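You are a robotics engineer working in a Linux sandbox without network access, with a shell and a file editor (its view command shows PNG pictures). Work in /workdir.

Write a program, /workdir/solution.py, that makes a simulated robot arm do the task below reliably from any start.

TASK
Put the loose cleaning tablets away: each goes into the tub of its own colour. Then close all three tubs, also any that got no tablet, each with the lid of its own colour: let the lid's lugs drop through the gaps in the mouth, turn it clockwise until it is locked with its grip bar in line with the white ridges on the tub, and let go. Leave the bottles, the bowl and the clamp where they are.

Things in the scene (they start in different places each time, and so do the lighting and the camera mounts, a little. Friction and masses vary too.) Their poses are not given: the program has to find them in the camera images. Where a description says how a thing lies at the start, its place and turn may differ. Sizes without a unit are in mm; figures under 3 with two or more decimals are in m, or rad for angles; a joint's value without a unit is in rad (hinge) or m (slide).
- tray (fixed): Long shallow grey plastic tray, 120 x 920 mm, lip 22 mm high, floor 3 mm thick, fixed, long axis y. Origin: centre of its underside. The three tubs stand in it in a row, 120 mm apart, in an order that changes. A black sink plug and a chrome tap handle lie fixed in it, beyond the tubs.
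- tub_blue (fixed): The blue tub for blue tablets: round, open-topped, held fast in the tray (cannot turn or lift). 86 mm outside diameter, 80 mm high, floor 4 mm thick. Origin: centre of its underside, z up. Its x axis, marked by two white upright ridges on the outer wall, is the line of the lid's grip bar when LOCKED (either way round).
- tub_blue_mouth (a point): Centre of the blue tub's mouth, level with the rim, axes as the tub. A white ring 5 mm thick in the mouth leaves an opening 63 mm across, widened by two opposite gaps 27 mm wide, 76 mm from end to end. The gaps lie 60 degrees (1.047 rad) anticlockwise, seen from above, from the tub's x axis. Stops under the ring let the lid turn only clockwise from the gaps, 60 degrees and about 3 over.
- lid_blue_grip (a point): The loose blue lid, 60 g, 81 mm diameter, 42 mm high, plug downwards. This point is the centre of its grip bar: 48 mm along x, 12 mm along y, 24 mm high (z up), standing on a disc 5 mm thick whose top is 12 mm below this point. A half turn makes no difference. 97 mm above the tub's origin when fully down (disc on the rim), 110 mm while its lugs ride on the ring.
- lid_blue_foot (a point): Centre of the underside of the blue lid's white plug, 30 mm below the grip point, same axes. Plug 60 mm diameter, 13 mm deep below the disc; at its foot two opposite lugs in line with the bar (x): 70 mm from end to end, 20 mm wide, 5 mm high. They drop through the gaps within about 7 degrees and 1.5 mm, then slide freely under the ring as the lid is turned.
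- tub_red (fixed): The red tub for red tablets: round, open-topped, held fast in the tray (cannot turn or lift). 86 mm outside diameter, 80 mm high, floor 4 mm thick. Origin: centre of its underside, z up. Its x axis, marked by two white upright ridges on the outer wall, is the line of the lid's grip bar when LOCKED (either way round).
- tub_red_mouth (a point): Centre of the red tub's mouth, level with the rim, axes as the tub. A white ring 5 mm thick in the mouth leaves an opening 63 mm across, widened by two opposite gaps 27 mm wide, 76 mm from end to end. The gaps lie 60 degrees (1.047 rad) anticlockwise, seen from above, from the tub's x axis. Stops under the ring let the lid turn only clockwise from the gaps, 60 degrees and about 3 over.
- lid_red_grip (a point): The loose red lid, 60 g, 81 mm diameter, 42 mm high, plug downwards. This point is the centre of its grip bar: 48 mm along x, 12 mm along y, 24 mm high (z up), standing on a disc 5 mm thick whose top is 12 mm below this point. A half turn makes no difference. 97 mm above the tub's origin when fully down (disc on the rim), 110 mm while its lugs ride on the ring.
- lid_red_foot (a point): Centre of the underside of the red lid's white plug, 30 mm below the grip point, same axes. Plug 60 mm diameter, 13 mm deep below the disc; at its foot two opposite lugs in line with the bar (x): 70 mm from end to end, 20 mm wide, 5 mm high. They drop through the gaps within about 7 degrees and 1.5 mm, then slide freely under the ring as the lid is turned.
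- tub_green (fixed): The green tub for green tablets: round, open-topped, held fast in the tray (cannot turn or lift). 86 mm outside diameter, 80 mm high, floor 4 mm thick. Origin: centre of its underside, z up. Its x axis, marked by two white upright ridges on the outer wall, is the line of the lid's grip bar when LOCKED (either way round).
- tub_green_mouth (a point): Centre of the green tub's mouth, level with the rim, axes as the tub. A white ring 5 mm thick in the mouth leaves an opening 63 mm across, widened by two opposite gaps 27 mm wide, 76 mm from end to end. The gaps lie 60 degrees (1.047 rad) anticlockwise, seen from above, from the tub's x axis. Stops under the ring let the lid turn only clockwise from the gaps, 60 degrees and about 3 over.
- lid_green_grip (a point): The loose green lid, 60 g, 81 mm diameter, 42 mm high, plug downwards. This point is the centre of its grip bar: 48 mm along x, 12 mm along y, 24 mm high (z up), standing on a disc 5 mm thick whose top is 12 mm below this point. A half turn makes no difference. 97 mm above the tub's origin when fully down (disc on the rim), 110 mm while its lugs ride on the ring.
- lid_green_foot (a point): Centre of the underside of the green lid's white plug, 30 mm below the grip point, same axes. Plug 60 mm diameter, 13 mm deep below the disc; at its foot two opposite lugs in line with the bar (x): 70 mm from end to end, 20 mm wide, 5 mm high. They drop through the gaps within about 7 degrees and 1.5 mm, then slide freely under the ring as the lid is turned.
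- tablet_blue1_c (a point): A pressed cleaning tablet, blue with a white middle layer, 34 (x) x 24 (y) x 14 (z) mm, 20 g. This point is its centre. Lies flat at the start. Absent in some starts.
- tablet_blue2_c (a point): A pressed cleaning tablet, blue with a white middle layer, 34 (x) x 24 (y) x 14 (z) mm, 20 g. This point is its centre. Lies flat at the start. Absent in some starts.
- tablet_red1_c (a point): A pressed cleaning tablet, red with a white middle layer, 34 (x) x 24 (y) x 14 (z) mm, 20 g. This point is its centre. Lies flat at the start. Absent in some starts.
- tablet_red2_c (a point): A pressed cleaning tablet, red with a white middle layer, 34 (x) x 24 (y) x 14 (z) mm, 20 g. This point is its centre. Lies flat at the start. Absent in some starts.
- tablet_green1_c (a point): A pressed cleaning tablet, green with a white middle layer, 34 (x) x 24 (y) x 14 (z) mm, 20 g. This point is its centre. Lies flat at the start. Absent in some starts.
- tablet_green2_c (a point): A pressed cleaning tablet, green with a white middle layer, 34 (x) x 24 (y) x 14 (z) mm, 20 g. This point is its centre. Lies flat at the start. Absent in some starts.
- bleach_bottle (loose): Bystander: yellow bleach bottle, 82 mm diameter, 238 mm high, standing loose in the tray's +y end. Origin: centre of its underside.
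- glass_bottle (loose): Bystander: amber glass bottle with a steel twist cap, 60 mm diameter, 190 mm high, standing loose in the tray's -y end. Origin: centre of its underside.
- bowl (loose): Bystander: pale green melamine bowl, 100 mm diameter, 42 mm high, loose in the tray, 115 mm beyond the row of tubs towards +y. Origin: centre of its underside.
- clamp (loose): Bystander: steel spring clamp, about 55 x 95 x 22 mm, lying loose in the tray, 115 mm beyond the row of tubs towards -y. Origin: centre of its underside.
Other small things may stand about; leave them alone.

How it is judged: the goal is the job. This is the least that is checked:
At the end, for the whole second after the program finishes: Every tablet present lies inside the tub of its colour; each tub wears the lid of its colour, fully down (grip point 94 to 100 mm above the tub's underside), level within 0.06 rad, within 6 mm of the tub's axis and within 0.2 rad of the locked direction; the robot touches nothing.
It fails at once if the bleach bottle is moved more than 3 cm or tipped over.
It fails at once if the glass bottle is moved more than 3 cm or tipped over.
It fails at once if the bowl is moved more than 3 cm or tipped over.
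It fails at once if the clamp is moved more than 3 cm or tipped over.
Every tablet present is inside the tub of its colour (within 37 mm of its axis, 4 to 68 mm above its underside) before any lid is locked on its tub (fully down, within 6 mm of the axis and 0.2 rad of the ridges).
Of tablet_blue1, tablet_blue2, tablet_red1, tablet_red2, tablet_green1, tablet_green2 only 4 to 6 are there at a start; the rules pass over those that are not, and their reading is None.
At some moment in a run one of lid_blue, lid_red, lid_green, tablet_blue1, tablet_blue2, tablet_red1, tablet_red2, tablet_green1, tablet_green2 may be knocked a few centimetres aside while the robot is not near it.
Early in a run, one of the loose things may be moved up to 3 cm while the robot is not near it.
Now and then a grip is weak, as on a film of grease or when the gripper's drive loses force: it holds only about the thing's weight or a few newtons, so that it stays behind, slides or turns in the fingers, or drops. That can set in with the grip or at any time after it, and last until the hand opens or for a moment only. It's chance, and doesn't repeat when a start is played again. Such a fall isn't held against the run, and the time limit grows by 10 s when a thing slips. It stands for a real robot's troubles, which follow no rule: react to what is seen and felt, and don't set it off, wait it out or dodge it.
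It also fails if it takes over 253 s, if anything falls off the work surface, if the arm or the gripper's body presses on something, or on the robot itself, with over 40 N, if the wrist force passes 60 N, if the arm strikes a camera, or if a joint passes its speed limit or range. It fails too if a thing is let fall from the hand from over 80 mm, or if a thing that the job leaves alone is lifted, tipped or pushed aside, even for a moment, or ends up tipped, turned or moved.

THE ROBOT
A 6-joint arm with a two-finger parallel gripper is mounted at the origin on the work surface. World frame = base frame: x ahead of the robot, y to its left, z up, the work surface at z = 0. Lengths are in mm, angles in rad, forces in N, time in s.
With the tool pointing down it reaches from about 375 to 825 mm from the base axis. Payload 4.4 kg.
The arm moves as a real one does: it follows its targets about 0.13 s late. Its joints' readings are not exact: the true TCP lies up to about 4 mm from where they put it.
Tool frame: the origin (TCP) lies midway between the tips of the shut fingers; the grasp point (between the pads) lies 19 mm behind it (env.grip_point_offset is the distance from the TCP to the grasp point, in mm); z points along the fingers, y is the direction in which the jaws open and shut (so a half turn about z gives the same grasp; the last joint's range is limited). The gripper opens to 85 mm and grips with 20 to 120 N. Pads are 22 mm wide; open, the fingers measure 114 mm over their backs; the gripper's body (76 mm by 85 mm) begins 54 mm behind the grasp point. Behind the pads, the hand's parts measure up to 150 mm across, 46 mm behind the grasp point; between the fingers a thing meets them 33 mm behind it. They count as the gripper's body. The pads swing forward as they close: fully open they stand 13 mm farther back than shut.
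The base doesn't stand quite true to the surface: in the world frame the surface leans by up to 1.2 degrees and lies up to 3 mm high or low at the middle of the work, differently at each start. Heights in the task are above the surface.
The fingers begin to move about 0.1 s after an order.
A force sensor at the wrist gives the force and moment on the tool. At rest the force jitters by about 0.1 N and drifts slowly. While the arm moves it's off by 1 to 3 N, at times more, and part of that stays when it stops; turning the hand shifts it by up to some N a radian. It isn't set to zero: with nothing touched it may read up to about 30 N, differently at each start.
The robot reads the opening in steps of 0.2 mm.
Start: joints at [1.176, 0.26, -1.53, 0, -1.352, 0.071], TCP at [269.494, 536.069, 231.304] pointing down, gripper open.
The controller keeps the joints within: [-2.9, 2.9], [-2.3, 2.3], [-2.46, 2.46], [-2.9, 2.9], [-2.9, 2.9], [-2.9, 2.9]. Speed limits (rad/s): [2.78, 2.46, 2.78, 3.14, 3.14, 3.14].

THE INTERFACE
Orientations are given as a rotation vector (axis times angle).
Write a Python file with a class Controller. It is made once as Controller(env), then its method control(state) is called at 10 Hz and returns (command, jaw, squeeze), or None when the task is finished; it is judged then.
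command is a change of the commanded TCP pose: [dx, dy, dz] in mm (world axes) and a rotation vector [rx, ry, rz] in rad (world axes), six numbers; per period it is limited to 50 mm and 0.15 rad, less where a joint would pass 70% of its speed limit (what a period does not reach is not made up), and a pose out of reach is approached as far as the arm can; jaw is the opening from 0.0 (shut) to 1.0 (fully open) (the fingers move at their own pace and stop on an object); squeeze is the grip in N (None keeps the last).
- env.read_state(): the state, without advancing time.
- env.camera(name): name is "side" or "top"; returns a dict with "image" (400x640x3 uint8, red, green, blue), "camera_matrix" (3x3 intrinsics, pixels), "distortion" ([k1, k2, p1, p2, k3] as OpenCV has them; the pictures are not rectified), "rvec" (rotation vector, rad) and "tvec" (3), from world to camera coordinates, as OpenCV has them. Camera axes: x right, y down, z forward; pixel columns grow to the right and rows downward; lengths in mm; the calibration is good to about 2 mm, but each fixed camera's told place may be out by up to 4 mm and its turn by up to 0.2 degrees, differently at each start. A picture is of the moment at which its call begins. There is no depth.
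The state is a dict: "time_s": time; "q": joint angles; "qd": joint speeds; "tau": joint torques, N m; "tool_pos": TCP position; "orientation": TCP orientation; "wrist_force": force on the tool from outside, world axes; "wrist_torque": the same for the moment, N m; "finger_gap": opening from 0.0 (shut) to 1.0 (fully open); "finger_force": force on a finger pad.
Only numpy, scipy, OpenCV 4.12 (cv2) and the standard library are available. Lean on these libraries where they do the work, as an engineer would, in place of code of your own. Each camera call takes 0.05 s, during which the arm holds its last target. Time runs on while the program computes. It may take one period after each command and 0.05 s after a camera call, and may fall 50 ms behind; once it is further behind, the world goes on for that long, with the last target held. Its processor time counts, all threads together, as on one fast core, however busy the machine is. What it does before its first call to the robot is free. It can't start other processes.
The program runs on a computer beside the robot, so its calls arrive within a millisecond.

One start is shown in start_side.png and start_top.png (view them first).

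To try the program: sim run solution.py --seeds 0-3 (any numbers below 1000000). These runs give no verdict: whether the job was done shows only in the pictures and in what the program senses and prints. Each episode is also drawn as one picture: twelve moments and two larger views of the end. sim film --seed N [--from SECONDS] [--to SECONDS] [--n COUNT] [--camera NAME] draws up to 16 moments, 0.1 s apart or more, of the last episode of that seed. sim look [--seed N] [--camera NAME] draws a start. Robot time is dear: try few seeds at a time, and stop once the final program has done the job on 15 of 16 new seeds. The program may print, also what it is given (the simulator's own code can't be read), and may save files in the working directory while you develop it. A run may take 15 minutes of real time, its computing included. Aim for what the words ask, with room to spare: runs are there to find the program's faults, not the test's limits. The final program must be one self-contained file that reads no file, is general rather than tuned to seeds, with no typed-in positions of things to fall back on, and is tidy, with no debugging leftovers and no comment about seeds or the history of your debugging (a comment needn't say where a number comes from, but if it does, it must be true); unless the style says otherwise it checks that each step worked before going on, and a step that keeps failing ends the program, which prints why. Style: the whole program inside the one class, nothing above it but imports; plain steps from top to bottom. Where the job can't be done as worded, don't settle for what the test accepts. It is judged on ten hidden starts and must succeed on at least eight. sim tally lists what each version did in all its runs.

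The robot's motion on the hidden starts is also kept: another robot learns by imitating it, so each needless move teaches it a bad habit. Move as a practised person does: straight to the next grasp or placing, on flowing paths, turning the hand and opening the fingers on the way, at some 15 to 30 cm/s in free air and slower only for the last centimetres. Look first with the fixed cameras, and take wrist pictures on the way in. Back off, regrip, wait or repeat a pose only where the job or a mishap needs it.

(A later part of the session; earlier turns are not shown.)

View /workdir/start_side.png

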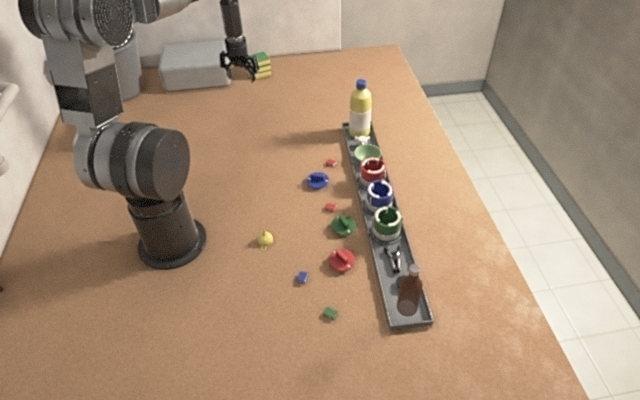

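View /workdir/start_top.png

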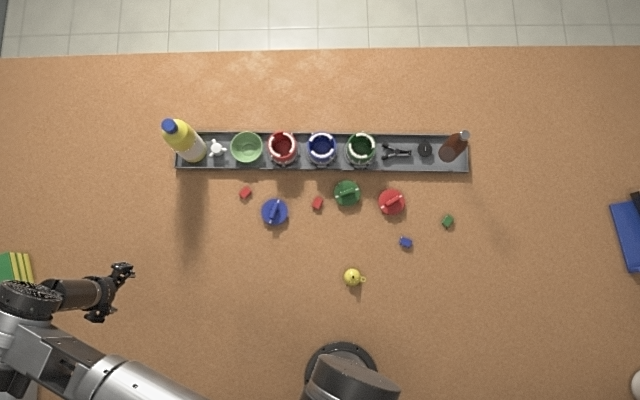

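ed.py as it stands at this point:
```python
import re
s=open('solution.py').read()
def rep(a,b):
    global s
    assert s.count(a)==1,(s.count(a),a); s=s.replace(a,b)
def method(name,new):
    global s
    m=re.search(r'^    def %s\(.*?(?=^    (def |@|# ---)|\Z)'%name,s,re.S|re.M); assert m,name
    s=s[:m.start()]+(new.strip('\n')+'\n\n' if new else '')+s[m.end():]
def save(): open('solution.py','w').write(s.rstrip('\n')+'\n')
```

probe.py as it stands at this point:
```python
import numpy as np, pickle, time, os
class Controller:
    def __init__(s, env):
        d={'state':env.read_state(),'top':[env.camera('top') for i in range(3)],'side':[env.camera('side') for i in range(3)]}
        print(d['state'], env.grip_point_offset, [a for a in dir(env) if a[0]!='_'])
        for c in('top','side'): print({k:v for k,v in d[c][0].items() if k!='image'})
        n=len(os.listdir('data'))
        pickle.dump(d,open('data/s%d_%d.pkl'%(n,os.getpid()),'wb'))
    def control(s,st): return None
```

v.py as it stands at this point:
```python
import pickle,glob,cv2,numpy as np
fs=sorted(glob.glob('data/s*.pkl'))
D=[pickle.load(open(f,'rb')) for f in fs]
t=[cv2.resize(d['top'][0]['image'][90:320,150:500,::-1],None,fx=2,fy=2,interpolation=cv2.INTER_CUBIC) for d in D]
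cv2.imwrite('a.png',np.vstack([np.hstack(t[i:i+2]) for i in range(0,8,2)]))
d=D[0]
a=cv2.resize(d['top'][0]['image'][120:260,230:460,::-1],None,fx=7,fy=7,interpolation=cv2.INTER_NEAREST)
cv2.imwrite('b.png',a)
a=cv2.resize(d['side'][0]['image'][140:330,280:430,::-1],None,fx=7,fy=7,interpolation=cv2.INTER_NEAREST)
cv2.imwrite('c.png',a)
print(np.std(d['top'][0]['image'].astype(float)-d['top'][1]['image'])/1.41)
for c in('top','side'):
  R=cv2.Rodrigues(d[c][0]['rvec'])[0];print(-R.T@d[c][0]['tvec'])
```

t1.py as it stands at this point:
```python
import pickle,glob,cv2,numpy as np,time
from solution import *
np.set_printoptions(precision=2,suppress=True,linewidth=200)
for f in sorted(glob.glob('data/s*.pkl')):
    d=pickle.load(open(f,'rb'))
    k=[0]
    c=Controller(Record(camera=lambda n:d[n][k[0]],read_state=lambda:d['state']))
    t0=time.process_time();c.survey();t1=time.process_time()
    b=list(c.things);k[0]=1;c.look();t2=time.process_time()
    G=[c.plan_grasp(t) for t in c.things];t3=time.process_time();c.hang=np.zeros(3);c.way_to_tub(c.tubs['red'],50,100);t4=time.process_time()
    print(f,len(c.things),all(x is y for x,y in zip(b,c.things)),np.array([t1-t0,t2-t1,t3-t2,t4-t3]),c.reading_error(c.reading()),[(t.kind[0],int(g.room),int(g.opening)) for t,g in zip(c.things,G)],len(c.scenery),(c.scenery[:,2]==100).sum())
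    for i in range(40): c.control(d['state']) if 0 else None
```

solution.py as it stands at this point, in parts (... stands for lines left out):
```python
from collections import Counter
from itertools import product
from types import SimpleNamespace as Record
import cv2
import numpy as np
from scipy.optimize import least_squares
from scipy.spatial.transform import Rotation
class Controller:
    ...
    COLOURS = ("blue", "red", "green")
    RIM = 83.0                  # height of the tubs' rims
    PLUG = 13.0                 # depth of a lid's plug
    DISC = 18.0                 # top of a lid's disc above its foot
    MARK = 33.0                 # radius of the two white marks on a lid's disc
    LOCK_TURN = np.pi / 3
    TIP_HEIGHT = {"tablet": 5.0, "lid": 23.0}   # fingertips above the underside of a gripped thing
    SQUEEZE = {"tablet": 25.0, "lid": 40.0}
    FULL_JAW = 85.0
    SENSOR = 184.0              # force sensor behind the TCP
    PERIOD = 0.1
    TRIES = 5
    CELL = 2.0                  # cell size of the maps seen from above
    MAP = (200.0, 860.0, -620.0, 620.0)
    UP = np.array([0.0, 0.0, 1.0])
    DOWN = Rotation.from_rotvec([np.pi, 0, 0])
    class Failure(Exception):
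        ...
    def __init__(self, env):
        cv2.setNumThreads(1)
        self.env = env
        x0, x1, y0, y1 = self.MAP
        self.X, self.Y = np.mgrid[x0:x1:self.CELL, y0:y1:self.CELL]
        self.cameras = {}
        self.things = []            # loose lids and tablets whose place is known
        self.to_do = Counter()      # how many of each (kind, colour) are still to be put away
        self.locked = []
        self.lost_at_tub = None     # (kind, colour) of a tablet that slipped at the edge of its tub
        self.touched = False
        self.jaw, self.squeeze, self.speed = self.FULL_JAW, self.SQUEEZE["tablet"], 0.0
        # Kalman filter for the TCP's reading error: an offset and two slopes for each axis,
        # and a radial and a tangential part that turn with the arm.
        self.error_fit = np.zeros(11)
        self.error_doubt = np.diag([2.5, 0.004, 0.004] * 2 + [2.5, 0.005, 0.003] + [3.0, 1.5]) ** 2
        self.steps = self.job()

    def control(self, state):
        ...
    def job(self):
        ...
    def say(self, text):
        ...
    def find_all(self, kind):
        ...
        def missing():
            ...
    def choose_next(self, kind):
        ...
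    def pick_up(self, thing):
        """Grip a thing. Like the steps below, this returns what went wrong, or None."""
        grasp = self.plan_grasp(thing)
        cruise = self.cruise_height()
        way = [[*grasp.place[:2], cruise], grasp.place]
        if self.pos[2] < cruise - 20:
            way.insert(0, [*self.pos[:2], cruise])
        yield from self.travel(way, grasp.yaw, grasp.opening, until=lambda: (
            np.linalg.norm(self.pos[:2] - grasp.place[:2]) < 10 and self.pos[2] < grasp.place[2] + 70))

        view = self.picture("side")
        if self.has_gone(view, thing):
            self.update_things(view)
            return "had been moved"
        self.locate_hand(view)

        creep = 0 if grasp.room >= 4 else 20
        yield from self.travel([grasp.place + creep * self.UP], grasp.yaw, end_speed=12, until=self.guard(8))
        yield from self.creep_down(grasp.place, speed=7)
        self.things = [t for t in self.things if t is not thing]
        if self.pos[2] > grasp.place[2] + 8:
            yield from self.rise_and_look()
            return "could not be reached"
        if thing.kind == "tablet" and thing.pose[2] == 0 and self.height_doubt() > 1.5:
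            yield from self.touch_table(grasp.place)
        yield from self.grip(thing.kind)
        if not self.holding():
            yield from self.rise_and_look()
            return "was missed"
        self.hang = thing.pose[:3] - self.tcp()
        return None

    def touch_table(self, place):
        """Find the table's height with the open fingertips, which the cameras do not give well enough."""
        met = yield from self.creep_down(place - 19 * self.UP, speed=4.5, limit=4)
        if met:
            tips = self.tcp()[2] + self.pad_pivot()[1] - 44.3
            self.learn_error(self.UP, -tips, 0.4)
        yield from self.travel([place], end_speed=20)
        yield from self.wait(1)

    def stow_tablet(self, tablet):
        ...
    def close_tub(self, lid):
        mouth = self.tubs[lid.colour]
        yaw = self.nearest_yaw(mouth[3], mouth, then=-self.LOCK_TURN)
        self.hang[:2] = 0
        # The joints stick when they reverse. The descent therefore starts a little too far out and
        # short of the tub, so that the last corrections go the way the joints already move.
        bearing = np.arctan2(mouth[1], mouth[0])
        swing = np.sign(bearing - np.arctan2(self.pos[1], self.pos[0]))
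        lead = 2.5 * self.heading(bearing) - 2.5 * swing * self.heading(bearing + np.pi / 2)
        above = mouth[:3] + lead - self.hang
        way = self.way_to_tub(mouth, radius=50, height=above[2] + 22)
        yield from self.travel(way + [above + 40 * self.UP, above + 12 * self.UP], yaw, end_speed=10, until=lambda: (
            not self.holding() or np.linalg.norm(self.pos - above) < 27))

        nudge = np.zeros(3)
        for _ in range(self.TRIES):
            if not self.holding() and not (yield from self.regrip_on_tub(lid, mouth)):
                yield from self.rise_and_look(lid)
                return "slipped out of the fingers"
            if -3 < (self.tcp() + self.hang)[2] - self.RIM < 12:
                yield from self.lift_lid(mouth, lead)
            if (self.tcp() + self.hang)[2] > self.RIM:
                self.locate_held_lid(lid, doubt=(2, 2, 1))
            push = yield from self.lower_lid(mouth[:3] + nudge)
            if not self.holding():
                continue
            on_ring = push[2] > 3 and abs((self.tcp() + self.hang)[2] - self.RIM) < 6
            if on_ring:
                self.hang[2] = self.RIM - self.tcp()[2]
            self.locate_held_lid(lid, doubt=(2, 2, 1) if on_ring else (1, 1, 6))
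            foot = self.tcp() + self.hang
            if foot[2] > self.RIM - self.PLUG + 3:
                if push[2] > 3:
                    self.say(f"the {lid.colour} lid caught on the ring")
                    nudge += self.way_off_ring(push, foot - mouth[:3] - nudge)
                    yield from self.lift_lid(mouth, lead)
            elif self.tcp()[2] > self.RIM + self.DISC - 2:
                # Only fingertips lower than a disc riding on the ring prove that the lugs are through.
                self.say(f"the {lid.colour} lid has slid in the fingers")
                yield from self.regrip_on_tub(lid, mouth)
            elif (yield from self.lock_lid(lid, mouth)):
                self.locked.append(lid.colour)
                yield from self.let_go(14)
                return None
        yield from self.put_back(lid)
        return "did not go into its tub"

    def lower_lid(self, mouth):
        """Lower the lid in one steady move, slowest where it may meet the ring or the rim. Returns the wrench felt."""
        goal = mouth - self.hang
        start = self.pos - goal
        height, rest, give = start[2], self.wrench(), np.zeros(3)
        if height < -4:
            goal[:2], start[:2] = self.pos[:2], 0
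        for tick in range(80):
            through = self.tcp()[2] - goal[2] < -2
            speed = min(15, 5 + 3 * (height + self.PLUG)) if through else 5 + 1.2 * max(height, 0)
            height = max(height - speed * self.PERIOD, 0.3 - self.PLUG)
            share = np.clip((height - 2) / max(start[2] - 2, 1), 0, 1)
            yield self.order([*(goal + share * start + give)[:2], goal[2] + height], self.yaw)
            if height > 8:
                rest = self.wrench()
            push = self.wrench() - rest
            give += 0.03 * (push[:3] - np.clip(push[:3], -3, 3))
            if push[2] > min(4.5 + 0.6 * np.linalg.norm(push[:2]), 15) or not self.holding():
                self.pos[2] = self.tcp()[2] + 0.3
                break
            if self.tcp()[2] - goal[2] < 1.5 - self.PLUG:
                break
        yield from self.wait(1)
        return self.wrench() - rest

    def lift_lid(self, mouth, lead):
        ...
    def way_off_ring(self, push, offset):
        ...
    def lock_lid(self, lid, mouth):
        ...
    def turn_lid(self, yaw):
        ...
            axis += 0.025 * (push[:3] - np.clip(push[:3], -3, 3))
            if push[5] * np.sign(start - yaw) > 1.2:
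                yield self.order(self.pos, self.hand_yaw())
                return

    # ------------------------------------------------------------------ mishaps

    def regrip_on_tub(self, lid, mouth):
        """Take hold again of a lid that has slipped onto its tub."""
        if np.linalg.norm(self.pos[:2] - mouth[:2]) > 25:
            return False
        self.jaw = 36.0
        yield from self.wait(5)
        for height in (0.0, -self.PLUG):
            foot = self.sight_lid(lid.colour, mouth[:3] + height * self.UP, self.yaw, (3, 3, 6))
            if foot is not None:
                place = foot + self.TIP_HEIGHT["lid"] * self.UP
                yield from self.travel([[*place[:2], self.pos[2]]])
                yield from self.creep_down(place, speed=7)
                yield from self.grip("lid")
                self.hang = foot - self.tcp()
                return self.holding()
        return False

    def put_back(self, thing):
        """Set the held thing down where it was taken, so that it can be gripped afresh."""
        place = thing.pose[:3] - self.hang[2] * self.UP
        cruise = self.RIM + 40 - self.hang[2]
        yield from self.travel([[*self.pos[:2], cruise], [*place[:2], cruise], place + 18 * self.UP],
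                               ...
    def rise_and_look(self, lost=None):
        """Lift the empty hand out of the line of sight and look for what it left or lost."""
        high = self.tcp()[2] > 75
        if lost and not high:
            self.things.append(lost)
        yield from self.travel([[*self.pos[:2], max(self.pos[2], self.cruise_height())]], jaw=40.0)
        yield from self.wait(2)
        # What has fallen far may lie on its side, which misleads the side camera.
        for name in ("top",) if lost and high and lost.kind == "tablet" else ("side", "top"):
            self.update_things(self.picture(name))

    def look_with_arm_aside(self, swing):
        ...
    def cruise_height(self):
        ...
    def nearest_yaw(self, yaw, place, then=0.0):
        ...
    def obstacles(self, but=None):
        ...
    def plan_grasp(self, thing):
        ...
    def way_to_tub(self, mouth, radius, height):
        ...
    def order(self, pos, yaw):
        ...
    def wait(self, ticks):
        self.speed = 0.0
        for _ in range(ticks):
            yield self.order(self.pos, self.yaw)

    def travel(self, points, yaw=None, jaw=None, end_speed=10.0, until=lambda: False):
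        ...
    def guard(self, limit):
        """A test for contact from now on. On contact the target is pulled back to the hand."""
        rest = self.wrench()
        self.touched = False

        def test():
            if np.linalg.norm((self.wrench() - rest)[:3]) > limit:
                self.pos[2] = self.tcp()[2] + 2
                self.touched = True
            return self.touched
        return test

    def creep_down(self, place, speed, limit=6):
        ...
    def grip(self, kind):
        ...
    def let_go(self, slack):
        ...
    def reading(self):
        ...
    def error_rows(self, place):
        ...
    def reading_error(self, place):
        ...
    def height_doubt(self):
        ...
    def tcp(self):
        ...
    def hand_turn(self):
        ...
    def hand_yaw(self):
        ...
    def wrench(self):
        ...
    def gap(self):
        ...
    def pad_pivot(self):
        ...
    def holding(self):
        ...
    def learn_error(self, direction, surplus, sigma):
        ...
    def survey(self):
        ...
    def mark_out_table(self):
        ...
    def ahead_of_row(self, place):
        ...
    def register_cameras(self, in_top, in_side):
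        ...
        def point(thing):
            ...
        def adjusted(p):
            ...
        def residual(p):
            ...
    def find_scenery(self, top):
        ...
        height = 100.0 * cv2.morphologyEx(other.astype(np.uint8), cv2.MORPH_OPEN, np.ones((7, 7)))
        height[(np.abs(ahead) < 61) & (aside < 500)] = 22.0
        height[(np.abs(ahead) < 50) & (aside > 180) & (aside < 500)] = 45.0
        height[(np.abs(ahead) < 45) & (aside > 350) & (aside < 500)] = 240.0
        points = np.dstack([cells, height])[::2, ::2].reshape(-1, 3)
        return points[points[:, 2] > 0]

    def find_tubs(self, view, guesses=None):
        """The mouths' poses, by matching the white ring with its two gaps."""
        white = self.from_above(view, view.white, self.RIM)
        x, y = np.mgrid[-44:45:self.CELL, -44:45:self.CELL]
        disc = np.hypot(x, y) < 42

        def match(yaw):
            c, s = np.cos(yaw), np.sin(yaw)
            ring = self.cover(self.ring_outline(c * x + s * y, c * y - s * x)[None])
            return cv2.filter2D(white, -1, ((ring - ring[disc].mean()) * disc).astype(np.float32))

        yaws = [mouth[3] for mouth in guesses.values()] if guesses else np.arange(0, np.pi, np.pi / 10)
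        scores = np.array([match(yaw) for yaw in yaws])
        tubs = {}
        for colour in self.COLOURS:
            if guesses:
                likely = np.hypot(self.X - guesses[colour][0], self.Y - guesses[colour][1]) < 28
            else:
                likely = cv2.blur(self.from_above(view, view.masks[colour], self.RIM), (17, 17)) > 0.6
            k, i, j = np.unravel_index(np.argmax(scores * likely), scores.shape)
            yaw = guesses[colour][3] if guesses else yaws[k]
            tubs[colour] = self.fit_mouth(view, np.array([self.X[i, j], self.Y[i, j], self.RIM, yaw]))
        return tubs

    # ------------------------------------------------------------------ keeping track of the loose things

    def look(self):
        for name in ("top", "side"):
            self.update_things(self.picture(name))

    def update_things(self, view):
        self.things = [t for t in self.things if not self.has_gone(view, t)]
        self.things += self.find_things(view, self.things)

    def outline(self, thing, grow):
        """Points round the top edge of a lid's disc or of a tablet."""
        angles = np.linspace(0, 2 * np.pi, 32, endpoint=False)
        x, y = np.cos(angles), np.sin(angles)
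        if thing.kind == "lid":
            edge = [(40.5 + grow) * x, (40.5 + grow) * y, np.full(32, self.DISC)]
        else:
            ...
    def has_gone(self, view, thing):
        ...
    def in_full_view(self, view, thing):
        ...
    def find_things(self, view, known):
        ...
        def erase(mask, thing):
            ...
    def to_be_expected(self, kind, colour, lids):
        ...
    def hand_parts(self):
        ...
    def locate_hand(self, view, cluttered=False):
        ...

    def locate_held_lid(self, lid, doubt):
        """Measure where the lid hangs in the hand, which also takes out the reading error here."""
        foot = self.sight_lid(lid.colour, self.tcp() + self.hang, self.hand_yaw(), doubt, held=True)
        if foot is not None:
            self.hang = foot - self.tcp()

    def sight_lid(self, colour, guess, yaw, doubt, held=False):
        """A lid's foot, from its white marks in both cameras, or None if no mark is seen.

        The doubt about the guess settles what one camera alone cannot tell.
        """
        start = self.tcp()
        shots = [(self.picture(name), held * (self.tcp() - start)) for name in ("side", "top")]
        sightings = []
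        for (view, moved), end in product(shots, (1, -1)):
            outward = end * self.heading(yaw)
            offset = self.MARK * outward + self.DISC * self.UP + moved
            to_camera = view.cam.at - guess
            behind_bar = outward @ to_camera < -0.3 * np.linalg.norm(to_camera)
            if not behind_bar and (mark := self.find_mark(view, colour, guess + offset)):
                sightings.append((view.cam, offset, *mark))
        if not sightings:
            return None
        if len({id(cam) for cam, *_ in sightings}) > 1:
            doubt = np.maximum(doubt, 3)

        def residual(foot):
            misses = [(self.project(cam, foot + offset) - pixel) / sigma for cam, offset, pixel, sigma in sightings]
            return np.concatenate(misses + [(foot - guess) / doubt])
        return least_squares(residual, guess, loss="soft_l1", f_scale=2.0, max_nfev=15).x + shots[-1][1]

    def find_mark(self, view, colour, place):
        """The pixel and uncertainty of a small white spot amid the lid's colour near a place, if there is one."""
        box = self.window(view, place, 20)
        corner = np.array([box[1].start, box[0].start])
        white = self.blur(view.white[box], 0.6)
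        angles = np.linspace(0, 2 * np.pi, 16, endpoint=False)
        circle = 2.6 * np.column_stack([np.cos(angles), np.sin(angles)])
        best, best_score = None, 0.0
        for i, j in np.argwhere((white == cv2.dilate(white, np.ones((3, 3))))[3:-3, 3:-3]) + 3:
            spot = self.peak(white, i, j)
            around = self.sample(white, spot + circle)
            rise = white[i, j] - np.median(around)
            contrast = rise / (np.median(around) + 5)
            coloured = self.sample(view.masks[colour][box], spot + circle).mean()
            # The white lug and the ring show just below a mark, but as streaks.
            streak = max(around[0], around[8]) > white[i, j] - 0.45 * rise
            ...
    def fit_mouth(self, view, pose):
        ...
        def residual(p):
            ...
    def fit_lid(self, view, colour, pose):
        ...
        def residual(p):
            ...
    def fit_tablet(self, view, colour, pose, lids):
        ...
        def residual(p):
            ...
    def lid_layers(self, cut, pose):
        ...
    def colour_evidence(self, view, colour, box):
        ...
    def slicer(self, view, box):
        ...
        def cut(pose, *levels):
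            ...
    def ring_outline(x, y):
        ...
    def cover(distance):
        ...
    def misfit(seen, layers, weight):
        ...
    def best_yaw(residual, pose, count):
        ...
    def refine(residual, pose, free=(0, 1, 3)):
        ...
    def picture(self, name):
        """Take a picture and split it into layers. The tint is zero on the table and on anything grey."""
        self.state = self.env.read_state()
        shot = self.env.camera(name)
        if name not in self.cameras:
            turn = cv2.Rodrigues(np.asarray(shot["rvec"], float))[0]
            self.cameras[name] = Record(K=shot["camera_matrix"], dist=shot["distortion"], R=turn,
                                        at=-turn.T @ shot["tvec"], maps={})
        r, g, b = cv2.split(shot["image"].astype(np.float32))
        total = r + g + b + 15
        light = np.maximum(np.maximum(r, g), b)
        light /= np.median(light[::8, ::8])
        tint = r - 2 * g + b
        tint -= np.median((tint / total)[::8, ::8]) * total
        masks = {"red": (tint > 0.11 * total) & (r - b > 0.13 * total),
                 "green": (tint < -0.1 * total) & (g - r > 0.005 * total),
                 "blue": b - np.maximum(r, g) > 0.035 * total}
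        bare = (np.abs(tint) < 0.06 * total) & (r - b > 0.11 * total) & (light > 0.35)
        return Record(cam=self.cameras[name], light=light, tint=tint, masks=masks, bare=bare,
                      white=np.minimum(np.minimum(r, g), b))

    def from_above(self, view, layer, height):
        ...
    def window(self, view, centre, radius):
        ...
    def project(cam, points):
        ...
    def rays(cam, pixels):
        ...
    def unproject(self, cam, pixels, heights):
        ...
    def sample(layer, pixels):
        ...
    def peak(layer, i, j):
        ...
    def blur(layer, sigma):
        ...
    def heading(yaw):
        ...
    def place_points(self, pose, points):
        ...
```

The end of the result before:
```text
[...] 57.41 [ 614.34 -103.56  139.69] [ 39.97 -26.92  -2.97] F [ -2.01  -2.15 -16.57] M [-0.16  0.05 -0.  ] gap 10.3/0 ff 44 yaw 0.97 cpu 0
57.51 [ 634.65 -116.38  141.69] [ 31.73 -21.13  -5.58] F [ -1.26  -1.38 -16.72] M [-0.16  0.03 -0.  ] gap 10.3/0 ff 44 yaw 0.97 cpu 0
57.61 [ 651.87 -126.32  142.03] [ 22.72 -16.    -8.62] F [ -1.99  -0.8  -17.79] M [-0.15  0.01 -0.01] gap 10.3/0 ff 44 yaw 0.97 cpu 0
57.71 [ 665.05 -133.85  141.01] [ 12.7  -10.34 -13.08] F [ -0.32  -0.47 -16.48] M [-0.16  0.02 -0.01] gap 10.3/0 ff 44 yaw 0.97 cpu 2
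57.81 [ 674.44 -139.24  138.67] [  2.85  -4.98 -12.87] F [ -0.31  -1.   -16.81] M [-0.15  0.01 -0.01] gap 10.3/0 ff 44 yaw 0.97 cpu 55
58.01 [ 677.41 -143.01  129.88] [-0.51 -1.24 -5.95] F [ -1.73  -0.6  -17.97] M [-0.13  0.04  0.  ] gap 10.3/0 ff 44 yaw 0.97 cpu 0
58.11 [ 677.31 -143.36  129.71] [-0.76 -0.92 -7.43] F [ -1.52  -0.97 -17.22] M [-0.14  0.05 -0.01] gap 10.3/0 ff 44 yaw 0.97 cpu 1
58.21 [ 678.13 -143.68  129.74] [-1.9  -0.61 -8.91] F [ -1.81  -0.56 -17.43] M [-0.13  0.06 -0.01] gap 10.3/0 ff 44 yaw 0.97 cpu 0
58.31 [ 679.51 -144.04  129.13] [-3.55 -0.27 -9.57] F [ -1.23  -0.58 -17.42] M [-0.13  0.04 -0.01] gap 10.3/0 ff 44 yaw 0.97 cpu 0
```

```bash
cd /workdir; cat > e3.py <<'E'
from ed import *
rep('"lid": 40.0}','"lid": 30.0}')
rep('''min(15, 5 + 3 * (height + self.PLUG)) if through else 5 + 1.2 * max(height, 0)
            height = max(height - speed * self.PERIOD, 0.3 - self.PLUG)''','''min(16, 5 + 3 * (height + depth)) if through else 6 + 1.2 * max(height, 0)
            height = max(height - speed * self.PERIOD, -depth)''')
rep('''        goal = mouth - self.hang
''','''        depth = self.PLUG - 1   # the lugs are clear of the ring, and the disc does not yet rub on the rim
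        goal = mouth - self.hang
''')
rep('< 1.5 - self.PLUG:','< 1.2 - depth:')
rep('for tick in range(80)','for _ in range(80)')
rep('self.RIM - self.PLUG + 3:','self.RIM - self.PLUG + 3.5:')
rep('''        if thing.kind == "tablet" and thing.pose[2] == 0 and self.height_doubt() > 1.5:''','''        if thing.kind == "tablet" and thing.pose[2] == 0 and (not self.table_felt or self.height_doubt() > 1.9):''')
rep('''        self.touched = False
        self.jaw,''','''        self.touched = False        # a guarded descent has met something
        self.table_felt = False
        self.jaw,''')
rep('''            self.learn_error(self.UP, -tips, 0.4)
''','''            self.learn_error(self.UP, -tips, 0.4)
            self.table_felt = True
''')
rep('''            self.update_things(view)
            return "had been moved"''','''            self.update_things(view)
            yield from self.wait(1)
            return "had been moved"''')
rep('''        yield from self.travel([[*self.pos[:2], max(self.pos[2], self.cruise_height())]], jaw=40.0)
''','''        self.speed = 0.0
        yield from self.travel([[*self.pos[:2], max(self.pos[2], self.cruise_height())]], jaw=40.0)
''')
method('sight_lid','''
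    def sight_lid(self, colour, guess, yaw, doubt, held=False):
        """A lid's foot, from its white marks in both cameras, or None if no mark is seen.

        It is looked for at the guess and lower down. The doubt about the guess settles what one
        camera alone cannot tell.
        """
        start = self.tcp()
        shots = [(self.picture(name), held * (self.tcp() - start)) for name in ("side", "top")]

        def marks_near(foot):
            found = []
            for (view, moved), end in product(shots, (1, -1)):
                outward = end * self.heading(yaw)
                offset = self.MARK * outward + self.DISC * self.UP + moved
                to_camera = view.cam.at - foot
                behind_bar = outward @ to_camera < -0.3 * np.linalg.norm(to_camera)
                if not behind_bar and (mark := self.find_mark(view, colour, foot + offset)):
                    found.append((view.cam, offset, *mark))
            return found

        sightings = marks_near(guess)
        if not any(cam is self.cameras["side"] for cam, *_ in sightings):
            lower = marks_near(guess - self.PLUG * self.UP)
            if len(lower) > len(sightings):
                sightings, guess = lower, guess - self.PLUG * self.UP
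        if not sightings:
            return None
        if len({id(cam) for cam, *_ in sightings}) > 1:
            doubt = np.maximum(doubt, 3)

        def residual(foot):
            misses = [(self.project(cam, foot + offset) - pixel) / sigma for cam, offset, pixel, sigma in sightings]
            return np.concatenate(misses + [(foot - guess) / doubt])
        return least_squares(residual, guess, loss="soft_l1", f_scale=2.0, max_nfev=15).x + shots[-1][1]
''')
method('regrip_on_tub','''
    def regrip_on_tub(self, lid, mouth):
        """Take hold again of a lid that has slipped onto its tub; say whether that worked."""
        if np.linalg.norm(self.pos[:2] - mouth[:2]) > 25:
            return False
        self.jaw = 36.0
        yield from self.wait(5)
        foot = self.sight_lid(lid.colour, mouth[:3] - 3 * self.UP, self.yaw, (3, 3, 6))
        if foot is None:
            return False
        place = foot + self.TIP_HEIGHT["lid"] * self.UP
        yield from self.travel([[*place[:2], min(self.pos[2], place[2] + 8)]], until=self.guard(8))
        yield from self.creep_down(place, speed=7)
        yield from self.grip("lid")
        self.hang = foot - self.tcp()
        return self.holding()
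''')
save()
E
python3 e3.py; sed -i 's/print(d\[.state.\].*//; s/for c in(.top.,.side.): print.*/pass/; s/range(3)/range(2)/g' probe.py; sed -i '/^ *$/d' probe.py; sim run probe.py --seeds 100-131 | grep -c ran; OMP_NUM_THREADS=1 python3 t1.py 2>&1 | cut -c1-220; cat > v.py <<'E'
import pickle,glob,cv2,numpy as np
from solution import *
T=[]
for f in sorted(glob.glob('data/s*.pkl'),key=lambda f:int(f[6:].split('_')[0]))[8:]:
    d=pickle.load(open(f,'rb')); c=Controller(Record(camera=lambda n:d[n][0],read_state=lambda:d['state']))
    im=d['top'][0]['image'][...,::-1].copy()
    try:
        c.survey()
        for t in c.things: cv2.polylines(im,[np.rint(c.project(c.cameras['top'],c.outline(t,7))).astype(np.int32)],True,(255,255,255))
    except Exception as e: print(f,e)
    T.append(im[100:300,130:520])
cv2.imwrite('a.png',np.vstack([np.hstack(T[i:i+4]) for i in range(0,32,4)]))
E
python3 v.py
```

View /workdir/a.png

```text
32
data/s0_879.pkl 7 True [1.72 0.05 0.01 0.01] [0.84 4.73 0.93] [('l', 12, 36), ('t', 7, 38), ('t', 12, 48), ('l', 12, 36), ('t', 12, 48), ('l', 12, 36), ('t', 12, 48)] 7786 162
Traceback (most recent call last):
  File "/workdir/t1.py", line 8, in <module>
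    t0=time.process_time();c.survey();t1=time.process_time()
                           ~~~~~~~~^^
  File "/workdir/solution.py", line 551, in survey
    self.mark_out_table()
    ~~~~~~~~~~~~~~~~~~~^^
  File "/workdir/solution.py", line 576, in mark_out_table
    raise self.Failure("the three tubs were not found standing in a row")
solution.Controller.Failure: the three tubs were not found standing in a row
data/s10_1168.pkl the three tubs were not found standing in a row
data/s24_3825.pkl the three tubs were not found standing in a row
data/s33_5772.pkl the three tubs were not found standing in a row
```

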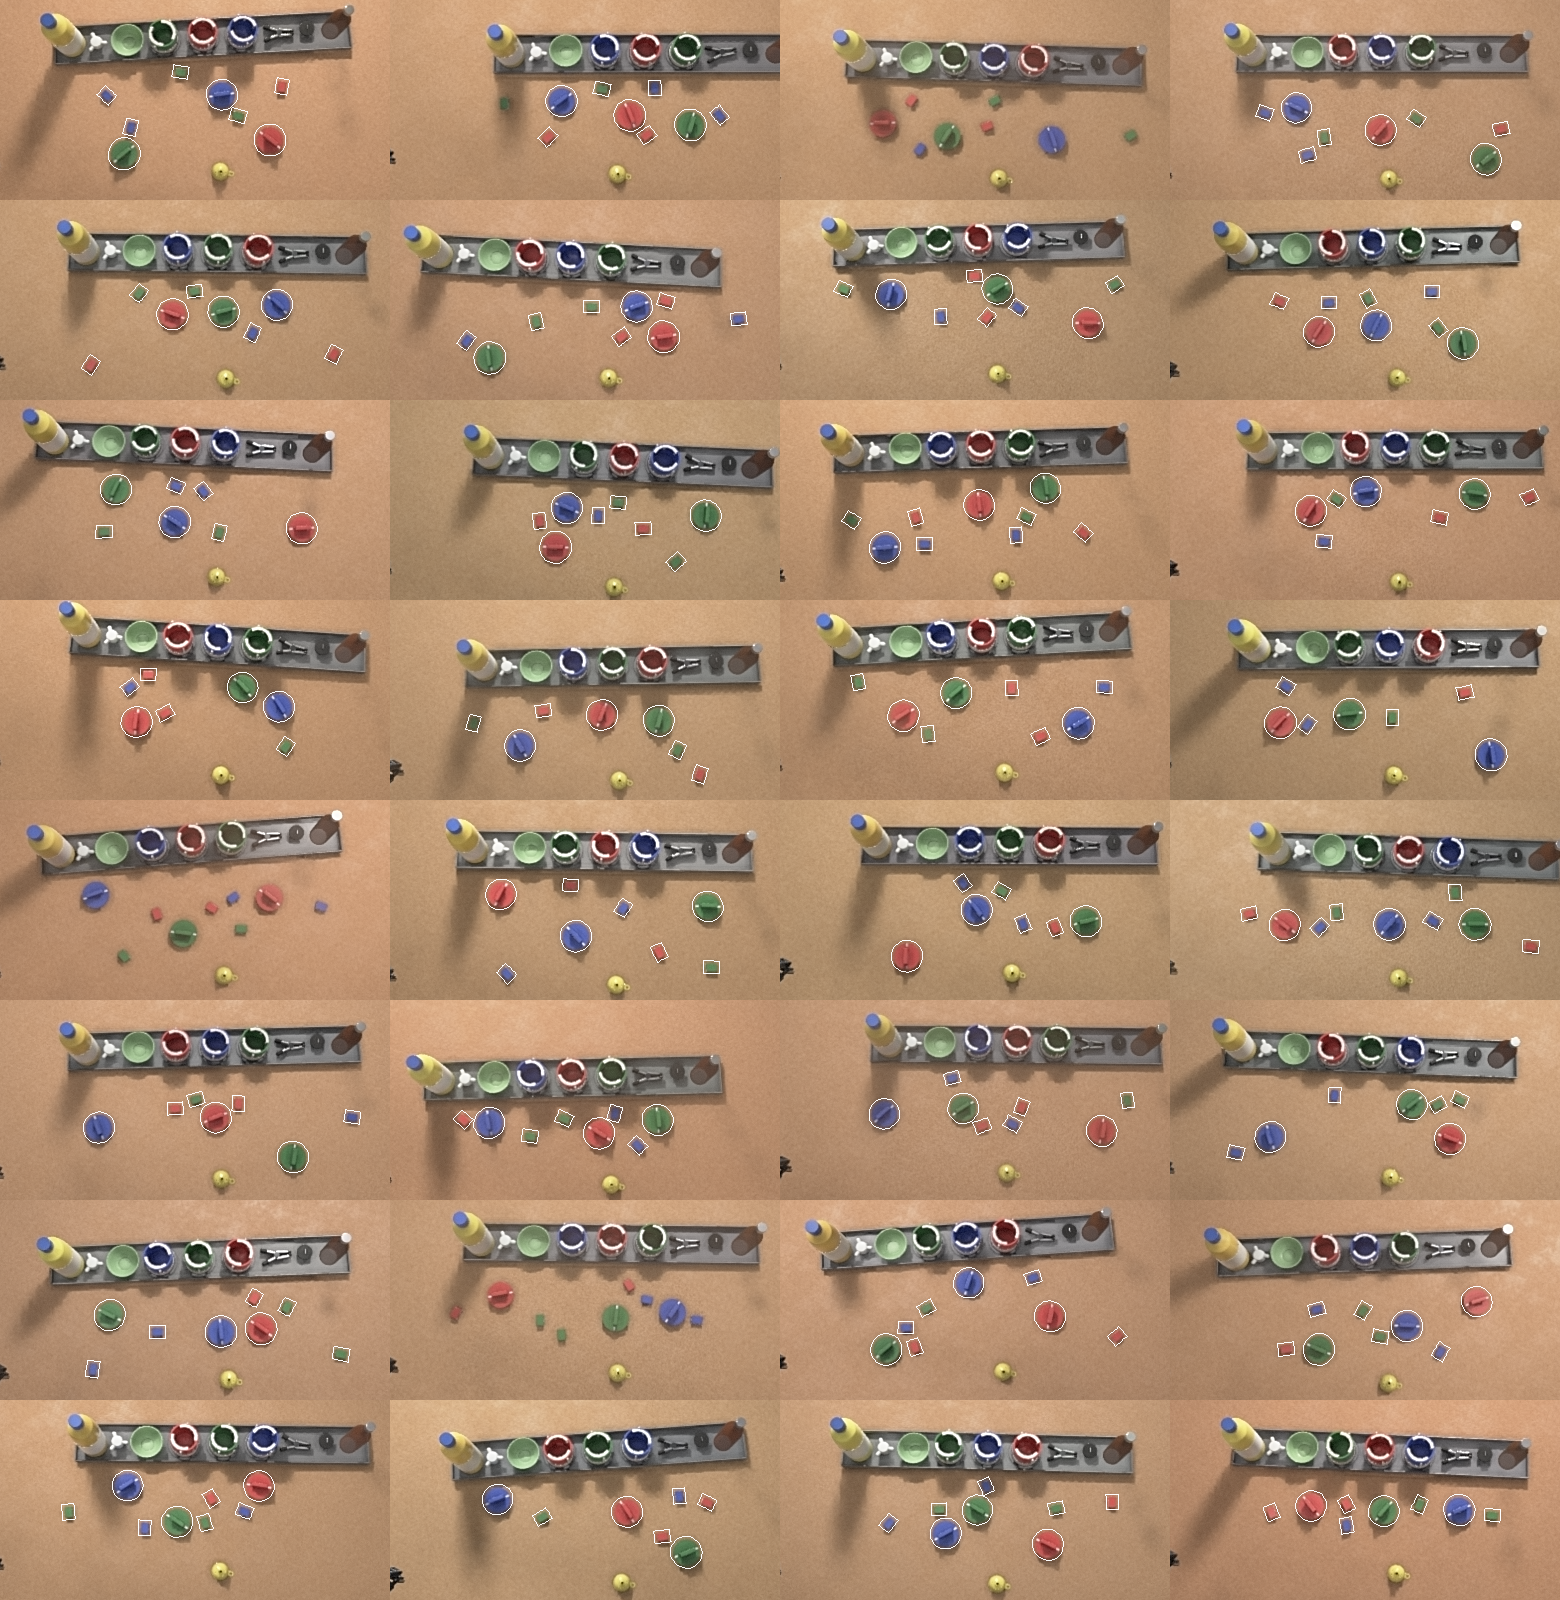

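```bash
cd /workdir; cat > e4.py <<'E'
from ed import *
method('find_tubs','''
    def find_tubs(self, view, guesses=None):
        """The mouths' poses, by matching the white ring with its two gaps."""
        white = self.from_above(view, view.white, self.RIM)
        x, y = np.mgrid[-44:45:self.CELL, -44:45:self.CELL]
        disc = (np.hypot(x, y) < 42).astype(np.float32)
        mean, square = (cv2.filter2D(layer, -1, disc / disc.sum()) for layer in (white, white ** 2))
        variation = np.sqrt(np.maximum(square - mean ** 2, 0)) + 10

        def match(yaw):
            c, s = np.cos(yaw), np.sin(yaw)
            ring = self.cover(self.ring_outline(c * x + s * y, c * y - s * x)[None])
            return cv2.filter2D(white, -1, (ring - np.average(ring, weights=disc)) * disc) / variation

        def best_mouth(scores, yaws, allowed):
            k, i, j = np.unravel_index(np.argmax(scores * allowed), scores.shape)
            return self.fit_mouth(view, np.array([self.X[i, j], self.Y[i, j], self.RIM, yaws[k]]))

        def distance(mouth):
            return np.hypot(self.X - mouth[0], self.Y - mouth[1])

        if guesses:
            return {c: best_mouth(match(m[3])[None], m[3:], distance(m) < 28) for c, m in guesses.items()}
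        yaws = np.arange(0, np.pi, np.pi / 10)
        scores, allowed, mouths = np.array([match(yaw) for yaw in yaws]), np.hypot(self.X, self.Y) > 400, []
        for _ in self.COLOURS:
            mouths.append(best_mouth(scores, yaws, allowed))
            allowed &= distance(mouths[-1]) > 90
        # Glare can pale the colours, so the tubs are only compared with each other.
        tint = self.from_above(view, view.tint, self.RIM)
        mouths.sort(key=lambda m: tint[distance(m) < 24].mean())
        green, others = mouths[0], mouths[1:]
        warmth = self.from_above(view, view.warmth, self.RIM)
        blue, red = sorted(others, key=lambda m: warmth[distance(m) < 24].mean())
        return {"blue": blue, "red": red, "green": green}
''')
rep('light=light, tint=tint,','light=light, tint=tint, warmth=r - b,')
save()
E
python3 e4.py; cat > v3.py <<'E'
import pickle,glob,cv2,numpy as np
from solution import *
np.set_printoptions(precision=2,suppress=True,linewidth=250)
for f in sorted(glob.glob('data/s*.pkl'),key=lambda f:int(f[6:].split('_')[0])):
    d=pickle.load(open(f,'rb')); c=Controller(Record(camera=lambda n:d[n][0],read_state=lambda:d['state']))
    c.survey(); out=f[5:9]+' %d'%len(c.things)
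    for n in('top','side'):
        v=c.picture(n); im=d[n][0]['image'].astype(float); r,g,b=cv2.split(im); tot=r+g+b+15
        def at(t,L): return np.median(c.sample(L,c.project(v.cam,c.outline(t,-6))))
        m=lambda col,L:min([at(t,L) for t in c.things if t.colour==col])
        out+=' |%s tab %s R %.2f %.2f G %.2f %.2f B %.2f %.2f tabw %.2f'%(n,np.median(im[200:330,250:330].reshape(-1,3),0).astype(int),m('red',v.tint/tot),m('red',(r-b)/tot),m('green',-v.tint/tot),m('green',(g-r)/tot),m('blue',(b-np.maximum(r,g))/tot),m('blue',v.tint/tot),np.median((r-b)/tot))
        got=c.find_things(v,[]); out+=' n%d gone%.2f'%(len(got),max(c.sample(v.bare,c.project(v.cam,c.outline(t,-3))).mean() for t in c.things))
    print(out,min(int(c.plan_grasp(t).room) for t in c.things))
E
python3 v3.py; python3 - <<'E'
import pickle,glob,cv2,numpy as np
from solution import *
d=pickle.load(open(glob.glob('/workdir/data/s9_*')[0],'rb')); c=Controller(Record(camera=lambda n:d[n][0],read_state=lambda:d['state']));c.survey()
T=[]
for n in('top','side'):
    v=c.picture(n); T.append(np.hstack([d[n][0]['image'][...,::-1],np.dstack([v.bare*120+v.masks['blue']*130,v.masks['green']*255,v.masks['red']*255]).astype(np.uint8)]))
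cv2.imwrite('/workdir/a.png',np.vstack(T))
E
```

View /workdir/a.png

```text
s0_8 7 |top tab [179 140 106] R 0.19 0.24 G 0.19 0.07 B 0.12 0.11 tabw 0.16 n7 gone0.00 |side tab [213 165 130] R 0.20 0.26 G 0.17 0.05 B 0.07 0.11 tabw 0.14 n7 gone0.03 7
s1_8 7 |top tab [181 140 110] R 0.20 0.24 G 0.22 0.08 B 0.14 0.12 tabw 0.15 n7 gone0.00 |side tab [195 152 123] R 0.16 0.23 G 0.18 0.05 B 0.12 0.11 tabw 0.13 n7 gone0.00 12
s2_8 8 |top tab [168 132 102] R 0.20 0.24 G 0.21 0.08 B 0.15 0.12 tabw 0.16 n8 gone0.00 |side tab [198 151 118] R 0.18 0.25 G 0.14 0.01 B 0.09 0.11 tabw 0.15 n8 gone0.06 12
s3_8 8 |top tab [174 140 109] R 0.21 0.25 G 0.20 0.08 B 0.15 0.12 tabw 0.15 n8 gone0.00 |side tab [177 138 111] R 0.19 0.25 G 0.15 0.03 B 0.09 0.11 tabw 0.14 n8 gone0.00 7
s4_2 7 |top tab [178 141 108] R 0.19 0.23 G 0.19 0.07 B 0.14 0.12 tabw 0.16 n7 gone0.00 |side tab [167 129 103] R 0.14 0.22 G 0.12 0.00 B 0.10 0.10 tabw 0.14 n7 gone0.03 7
s5_2 9 |top tab [172 138 105] R 0.19 0.23 G 0.19 0.07 B 0.11 0.11 tabw 0.15 n9 gone0.00 |side tab [207 163 129] R 0.17 0.22 G 0.13 0.01 B 0.05 0.09 tabw 0.13 n9 gone0.12 7
s6_2 8 |top tab [177 141 112] R 0.20 0.25 G 0.20 0.07 B 0.15 0.12 tabw 0.15 n8 gone0.00 |side tab [184 148 119] R 0.11 0.20 G 0.14 0.03 B 0.06 0.10 tabw 0.12 n8 gone0.06 12
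s7_2 7 |top tab [172 139 106] R 0.19 0.24 G 0.17 0.06 B 0.12 0.12 tabw 0.15 n7 gone0.00 |side tab [109  86  67] R 0.16 0.23 G 0.13 0.03 B 0.09 0.10 tabw 0.14 n7 gone0.00 7
s8_1 8 |top tab [189 145 111] R 0.20 0.27 G 0.20 0.06 B 0.13 0.11 tabw 0.17 n8 gone0.00 |side tab [202 152 120] R 0.19 0.26 G 0.16 0.02 B 0.03 0.11 tabw 0.14 n8 gone0.03 9
s9_1 8 |top tab [178 140 107] R 0.21 0.26 G 0.19 0.07 B 0.14 0.12 tabw 0.16 n9 gone0.00 |side tab [176 138 108] R 0.16 0.24 G 0.17 0.04 B 0.07 0.10 tabw 0.14 n8 gone0.03 6
s10_ 8 |top tab [178 141 107] R 0.15 0.22 G 0.15 0.04 B 0.11 0.12 tabw 0.16 n8 gone0.00 |side tab [191 151 119] R 0.16 0.24 G 0.15 0.03 B 0.06 0.10 tabw 0.13 n8 gone0.00 12
s11_ 8 |top tab [182 143 112] R 0.18 0.24 G 0.16 0.05 B 0.11 0.10 tabw 0.15 n8 gone0.06 |side tab [185 145 114] R 0.15 0.22 G 0.12 0.00 B 0.03 0.09 tabw 0.14 n8 gone0.12 12
s12_ 8 |top tab [181 144 109] R 0.19 0.24 G 0.18 0.07 B 0.15 0.13 tabw 0.16 n8 gone0.00 |side tab [192 151 120] R 0.15 0.23 G 0.14 0.02 B 0.10 0.11 tabw 0.14 n8 gone0.06 12
s13_ 9 |top tab [183 144 112] R 0.20 0.25 G 0.19 0.07 B 0.15 0.12 tabw 0.16 n9 gone0.00 |side tab [199 157 125] R 0.17 0.24 G 0.16 0.03 B 0.05 0.10 tabw 0.13 n9 gone0.06 12
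s14_ 9 |top tab [181 147 114] R 0.21 0.25 G 0.18 0.07 B 0.14 0.13 tabw 0.14 n9 gone0.00 |side tab [185 148 119] R 0.17 0.21 G 0.14 0.03 B 0.07 0.10 tabw 0.12 n9 gone0.00 6
s15_ 8 |top tab [176 141 108] R 0.19 0.23 G 0.17 0.06 B 0.12 0.11 tabw 0.15 n8 gone0.00 |side tab [180 144 112] R 0.17 0.25 G 0.14 0.03 B 0.05 0.10 tabw 0.15 n8 gone0.06 12
s16_ 7 |top tab [183 143 112] R 0.20 0.25 G 0.19 0.07 B 0.14 0.12 tabw 0.16 n7 gone0.00 |side tab [198 155 122] R 0.18 0.24 G 0.15 0.02 B 0.10 0.11 tabw 0.14 n7 gone0.03 12
s17_ 8 |top tab [167 135 104] R 0.21 0.24 G 0.17 0.07 B 0.14 0.13 tabw 0.15 n8 gone0.00 |side tab [182 148 116] R 0.17 0.25 G 0.16 0.05 B 0.10 0.12 tabw 0.13 n8 gone0.00 11
s18_ 9 |top tab [187 146 112] R 0.21 0.26 G 0.20 0.07 B 0.13 0.12 tabw 0.16 n9 gone0.00 |side tab [188 146 114] R 0.17 0.25 G 0.12 0.01 B 0.06 0.10 tabw 0.14 n9 gone0.09 9
s19_ 7 |top tab [177 137 107] R 0.19 0.24 G 0.19 0.06 B 0.13 0.11 tabw 0.16 n7 gone0.06 |side tab [197 151 120] R 0.17 0.24 G 0.16 0.03 B 0.07 0.11 tabw 0.15 n7 gone0.06 8
s20_ 7 |top tab [179 138 105] R 0.19 0.24 G 0.20 0.08 B 0.14 0.13 tabw 0.16 n7 gone0.00 |side tab [204 157 122] R 0.16 0.23 G 0.16 0.04 B 0.05 0.11 tabw 0.14 n7 gone0.00 12
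s21_ 7 |top tab [176 142 110] R 0.20 0.24 G 0.14 0.04 B 0.13 0.13 tabw 0.15 n7 gone0.00 |side tab [200 159 125] R 0.17 0.22 G 0.10 0.00 B 0.10 0.12 tabw 0.13 n7 gone0.09 12
s22_ 8 |top tab [174 137 105] R 0.18 0.24 G 0.16 0.04 B 0.15 0.13 tabw 0.16 n8 gone0.03 |side tab [175 136 108] R 0.16 0.24 G 0.14 0.01 B 0.10 0.10 tabw 0.14 n8 gone0.03 12
s23_ 7 |top tab [165 135 102] R 0.20 0.23 G 0.19 0.08 B 0.13 0.12 tabw 0.15 n7 gone0.00 |side tab [196 159 126] R 0.19 0.24 G 0.16 0.06 B 0.09 0.12 tabw 0.13 n7 gone0.03 7
s24_ 9 |top tab [182 139 107] R 0.14 0.21 G 0.17 0.04 B 0.04 0.10 tabw 0.17 n9 gone0.06 |side tab [209 158 123] R 0.17 0.24 G 0.15 0.01 B 0.07 0.10 tabw 0.15 n9 gone0.06 12
s25_ 8 |top tab [177 142 110] R 0.20 0.23 G 0.21 0.09 B 0.14 0.13 tabw 0.15 n8 gone0.00 |side tab [198 157 124] R 0.14 0.21 G 0.14 0.04 B 0.05 0.10 tabw 0.13 n8 gone0.03 7
s26_ 7 |top tab [172 140 107] R 0.23 0.26 G 0.19 0.08 B 0.13 0.13 tabw 0.15 n7 gone0.00 |side tab [168 138 109] R 0.17 0.23 G 0.17 0.06 B 0.06 0.11 tabw 0.13 n7 gone0.00 12
s27_ 9 |top tab [176 145 112] R 0.20 0.24 G 0.18 0.08 B 0.14 0.13 tabw 0.14 n9 gone0.00 |side tab [170 137 109] R 0.16 0.23 G 0.14 0.03 B 0.07 0.10 tabw 0.13 n9 gone0.03 11
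s28_ 7 |top tab [185 145 113] R 0.20 0.26 G 0.19 0.06 B 0.14 0.12 tabw 0.15 n7 gone0.00 |side tab [182 144 115] R 0.17 0.23 G 0.16 0.05 B 0.08 0.11 tabw 0.14 n7 gone0.00 7
s29_ 8 |top tab [178 137 105] R 0.19 0.26 G 0.19 0.06 B 0.09 0.10 tabw 0.16 n8 gone0.00 |side tab [192 145 115] R 0.14 0.20 G 0.16 0.03 B 0.06 0.10 tabw 0.14 n8 gone0.03 12
s30_ 8 |top tab [176 138 108] R 0.16 0.23 G 0.14 0.03 B 0.08 0.10 tabw 0.15 n8 gone0.03 |side tab [181 140 112] R 0.17 0.24 G 0.17 0.03 B 0.08 0.10 tabw 0.14 n8 gone0.03 6
s31_ 7 |top tab [180 144 111] R 0.20 0.25 G 0.17 0.06 B 0.13 0.12 tabw 0.15 n7 gone0.00 |side tab [209 165 130] R 0.19 0.25 G 0.18 0.05 B 0.06 0.10 tabw 0.13 n7 gone0.03 12
s32_ 8 |top tab [180 142 113] R 0.19 0.24 G 0.17 0.06 B 0.14 0.11 tabw 0.15 n8 gone0.00 |side tab [186 144 116] R 0.15 0.22 G 0.14 0.02 B 0.05 0.09 tabw 0.14 n8 gone0.03 12
s33_ 9 |top tab [178 142 110] R 0.17 0.22 G 0.17 0.05 B 0.11 0.11 tabw 0.15 n9 gone0.00 |side tab [201 158 127] R 0.13 0.22 G 0.14 0.02 B 0.13 0.12 tabw 0.13 n9 gone0.00 12
s34_ 8 |top tab [184 144 114] R 0.20 0.25 G 0.17 0.05 B 0.14 0.11 tabw 0.15 n8 gone0.03 |side tab [184 144 117] R 0.16 0.22 G 0.14 0.02 B 0.08 0.09 tabw 0.13 n8 gone0.06 8
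s35_ 8 |top tab [176 137 107] R 0.15 0.21 G 0.17 0.05 B 0.12 0.11 tabw 0.16 n8 gone0.03 |side tab [210 164 131] R 0.17 0.24 G 0.14 0.03 B 0.07 0.11 tabw 0.13 n8 gone0.12 12
s36_ 8 |top tab [178 142 110] R 0.22 0.26 G 0.19 0.07 B 0.14 0.12 tabw 0.15 n8 gone0.00 |side tab [167 131 104] R 0.17 0.23 G 0.13 0.01 B 0.06 0.10 tabw 0.14 n8 gone0.06 7
s37_ 7 |top tab [181 147 113] R 0.23 0.26 G 0.20 0.08 B 0.14 0.13 tabw 0.15 n7 gone0.00 |side tab [183 147 114] R 0.17 0.23 G 0.12 0.01 B 0.06 0.10 tabw 0.13 n7 gone0.03 12
s38_ 8 |top tab [178 142 112] R 0.22 0.27 G 0.19 0.07 B 0.13 0.11 tabw 0.15 n8 gone0.00 |side tab [192 151 122] R 0.19 0.24 G 0.16 0.05 B 0.07 0.10 tabw 0.12 n8 gone0.03 7
s39_ 8 |top tab [178 134 104] R 0.16 0.23 G 0.21 0.07 B 0.13 0.10 tabw 0.17 n8 gone0.03 |side tab [180 137 109] R 0.15 0.24 G 0.17 0.04 B 0.08 0.10 tabw 0.15 n8 gone0.00 12
```

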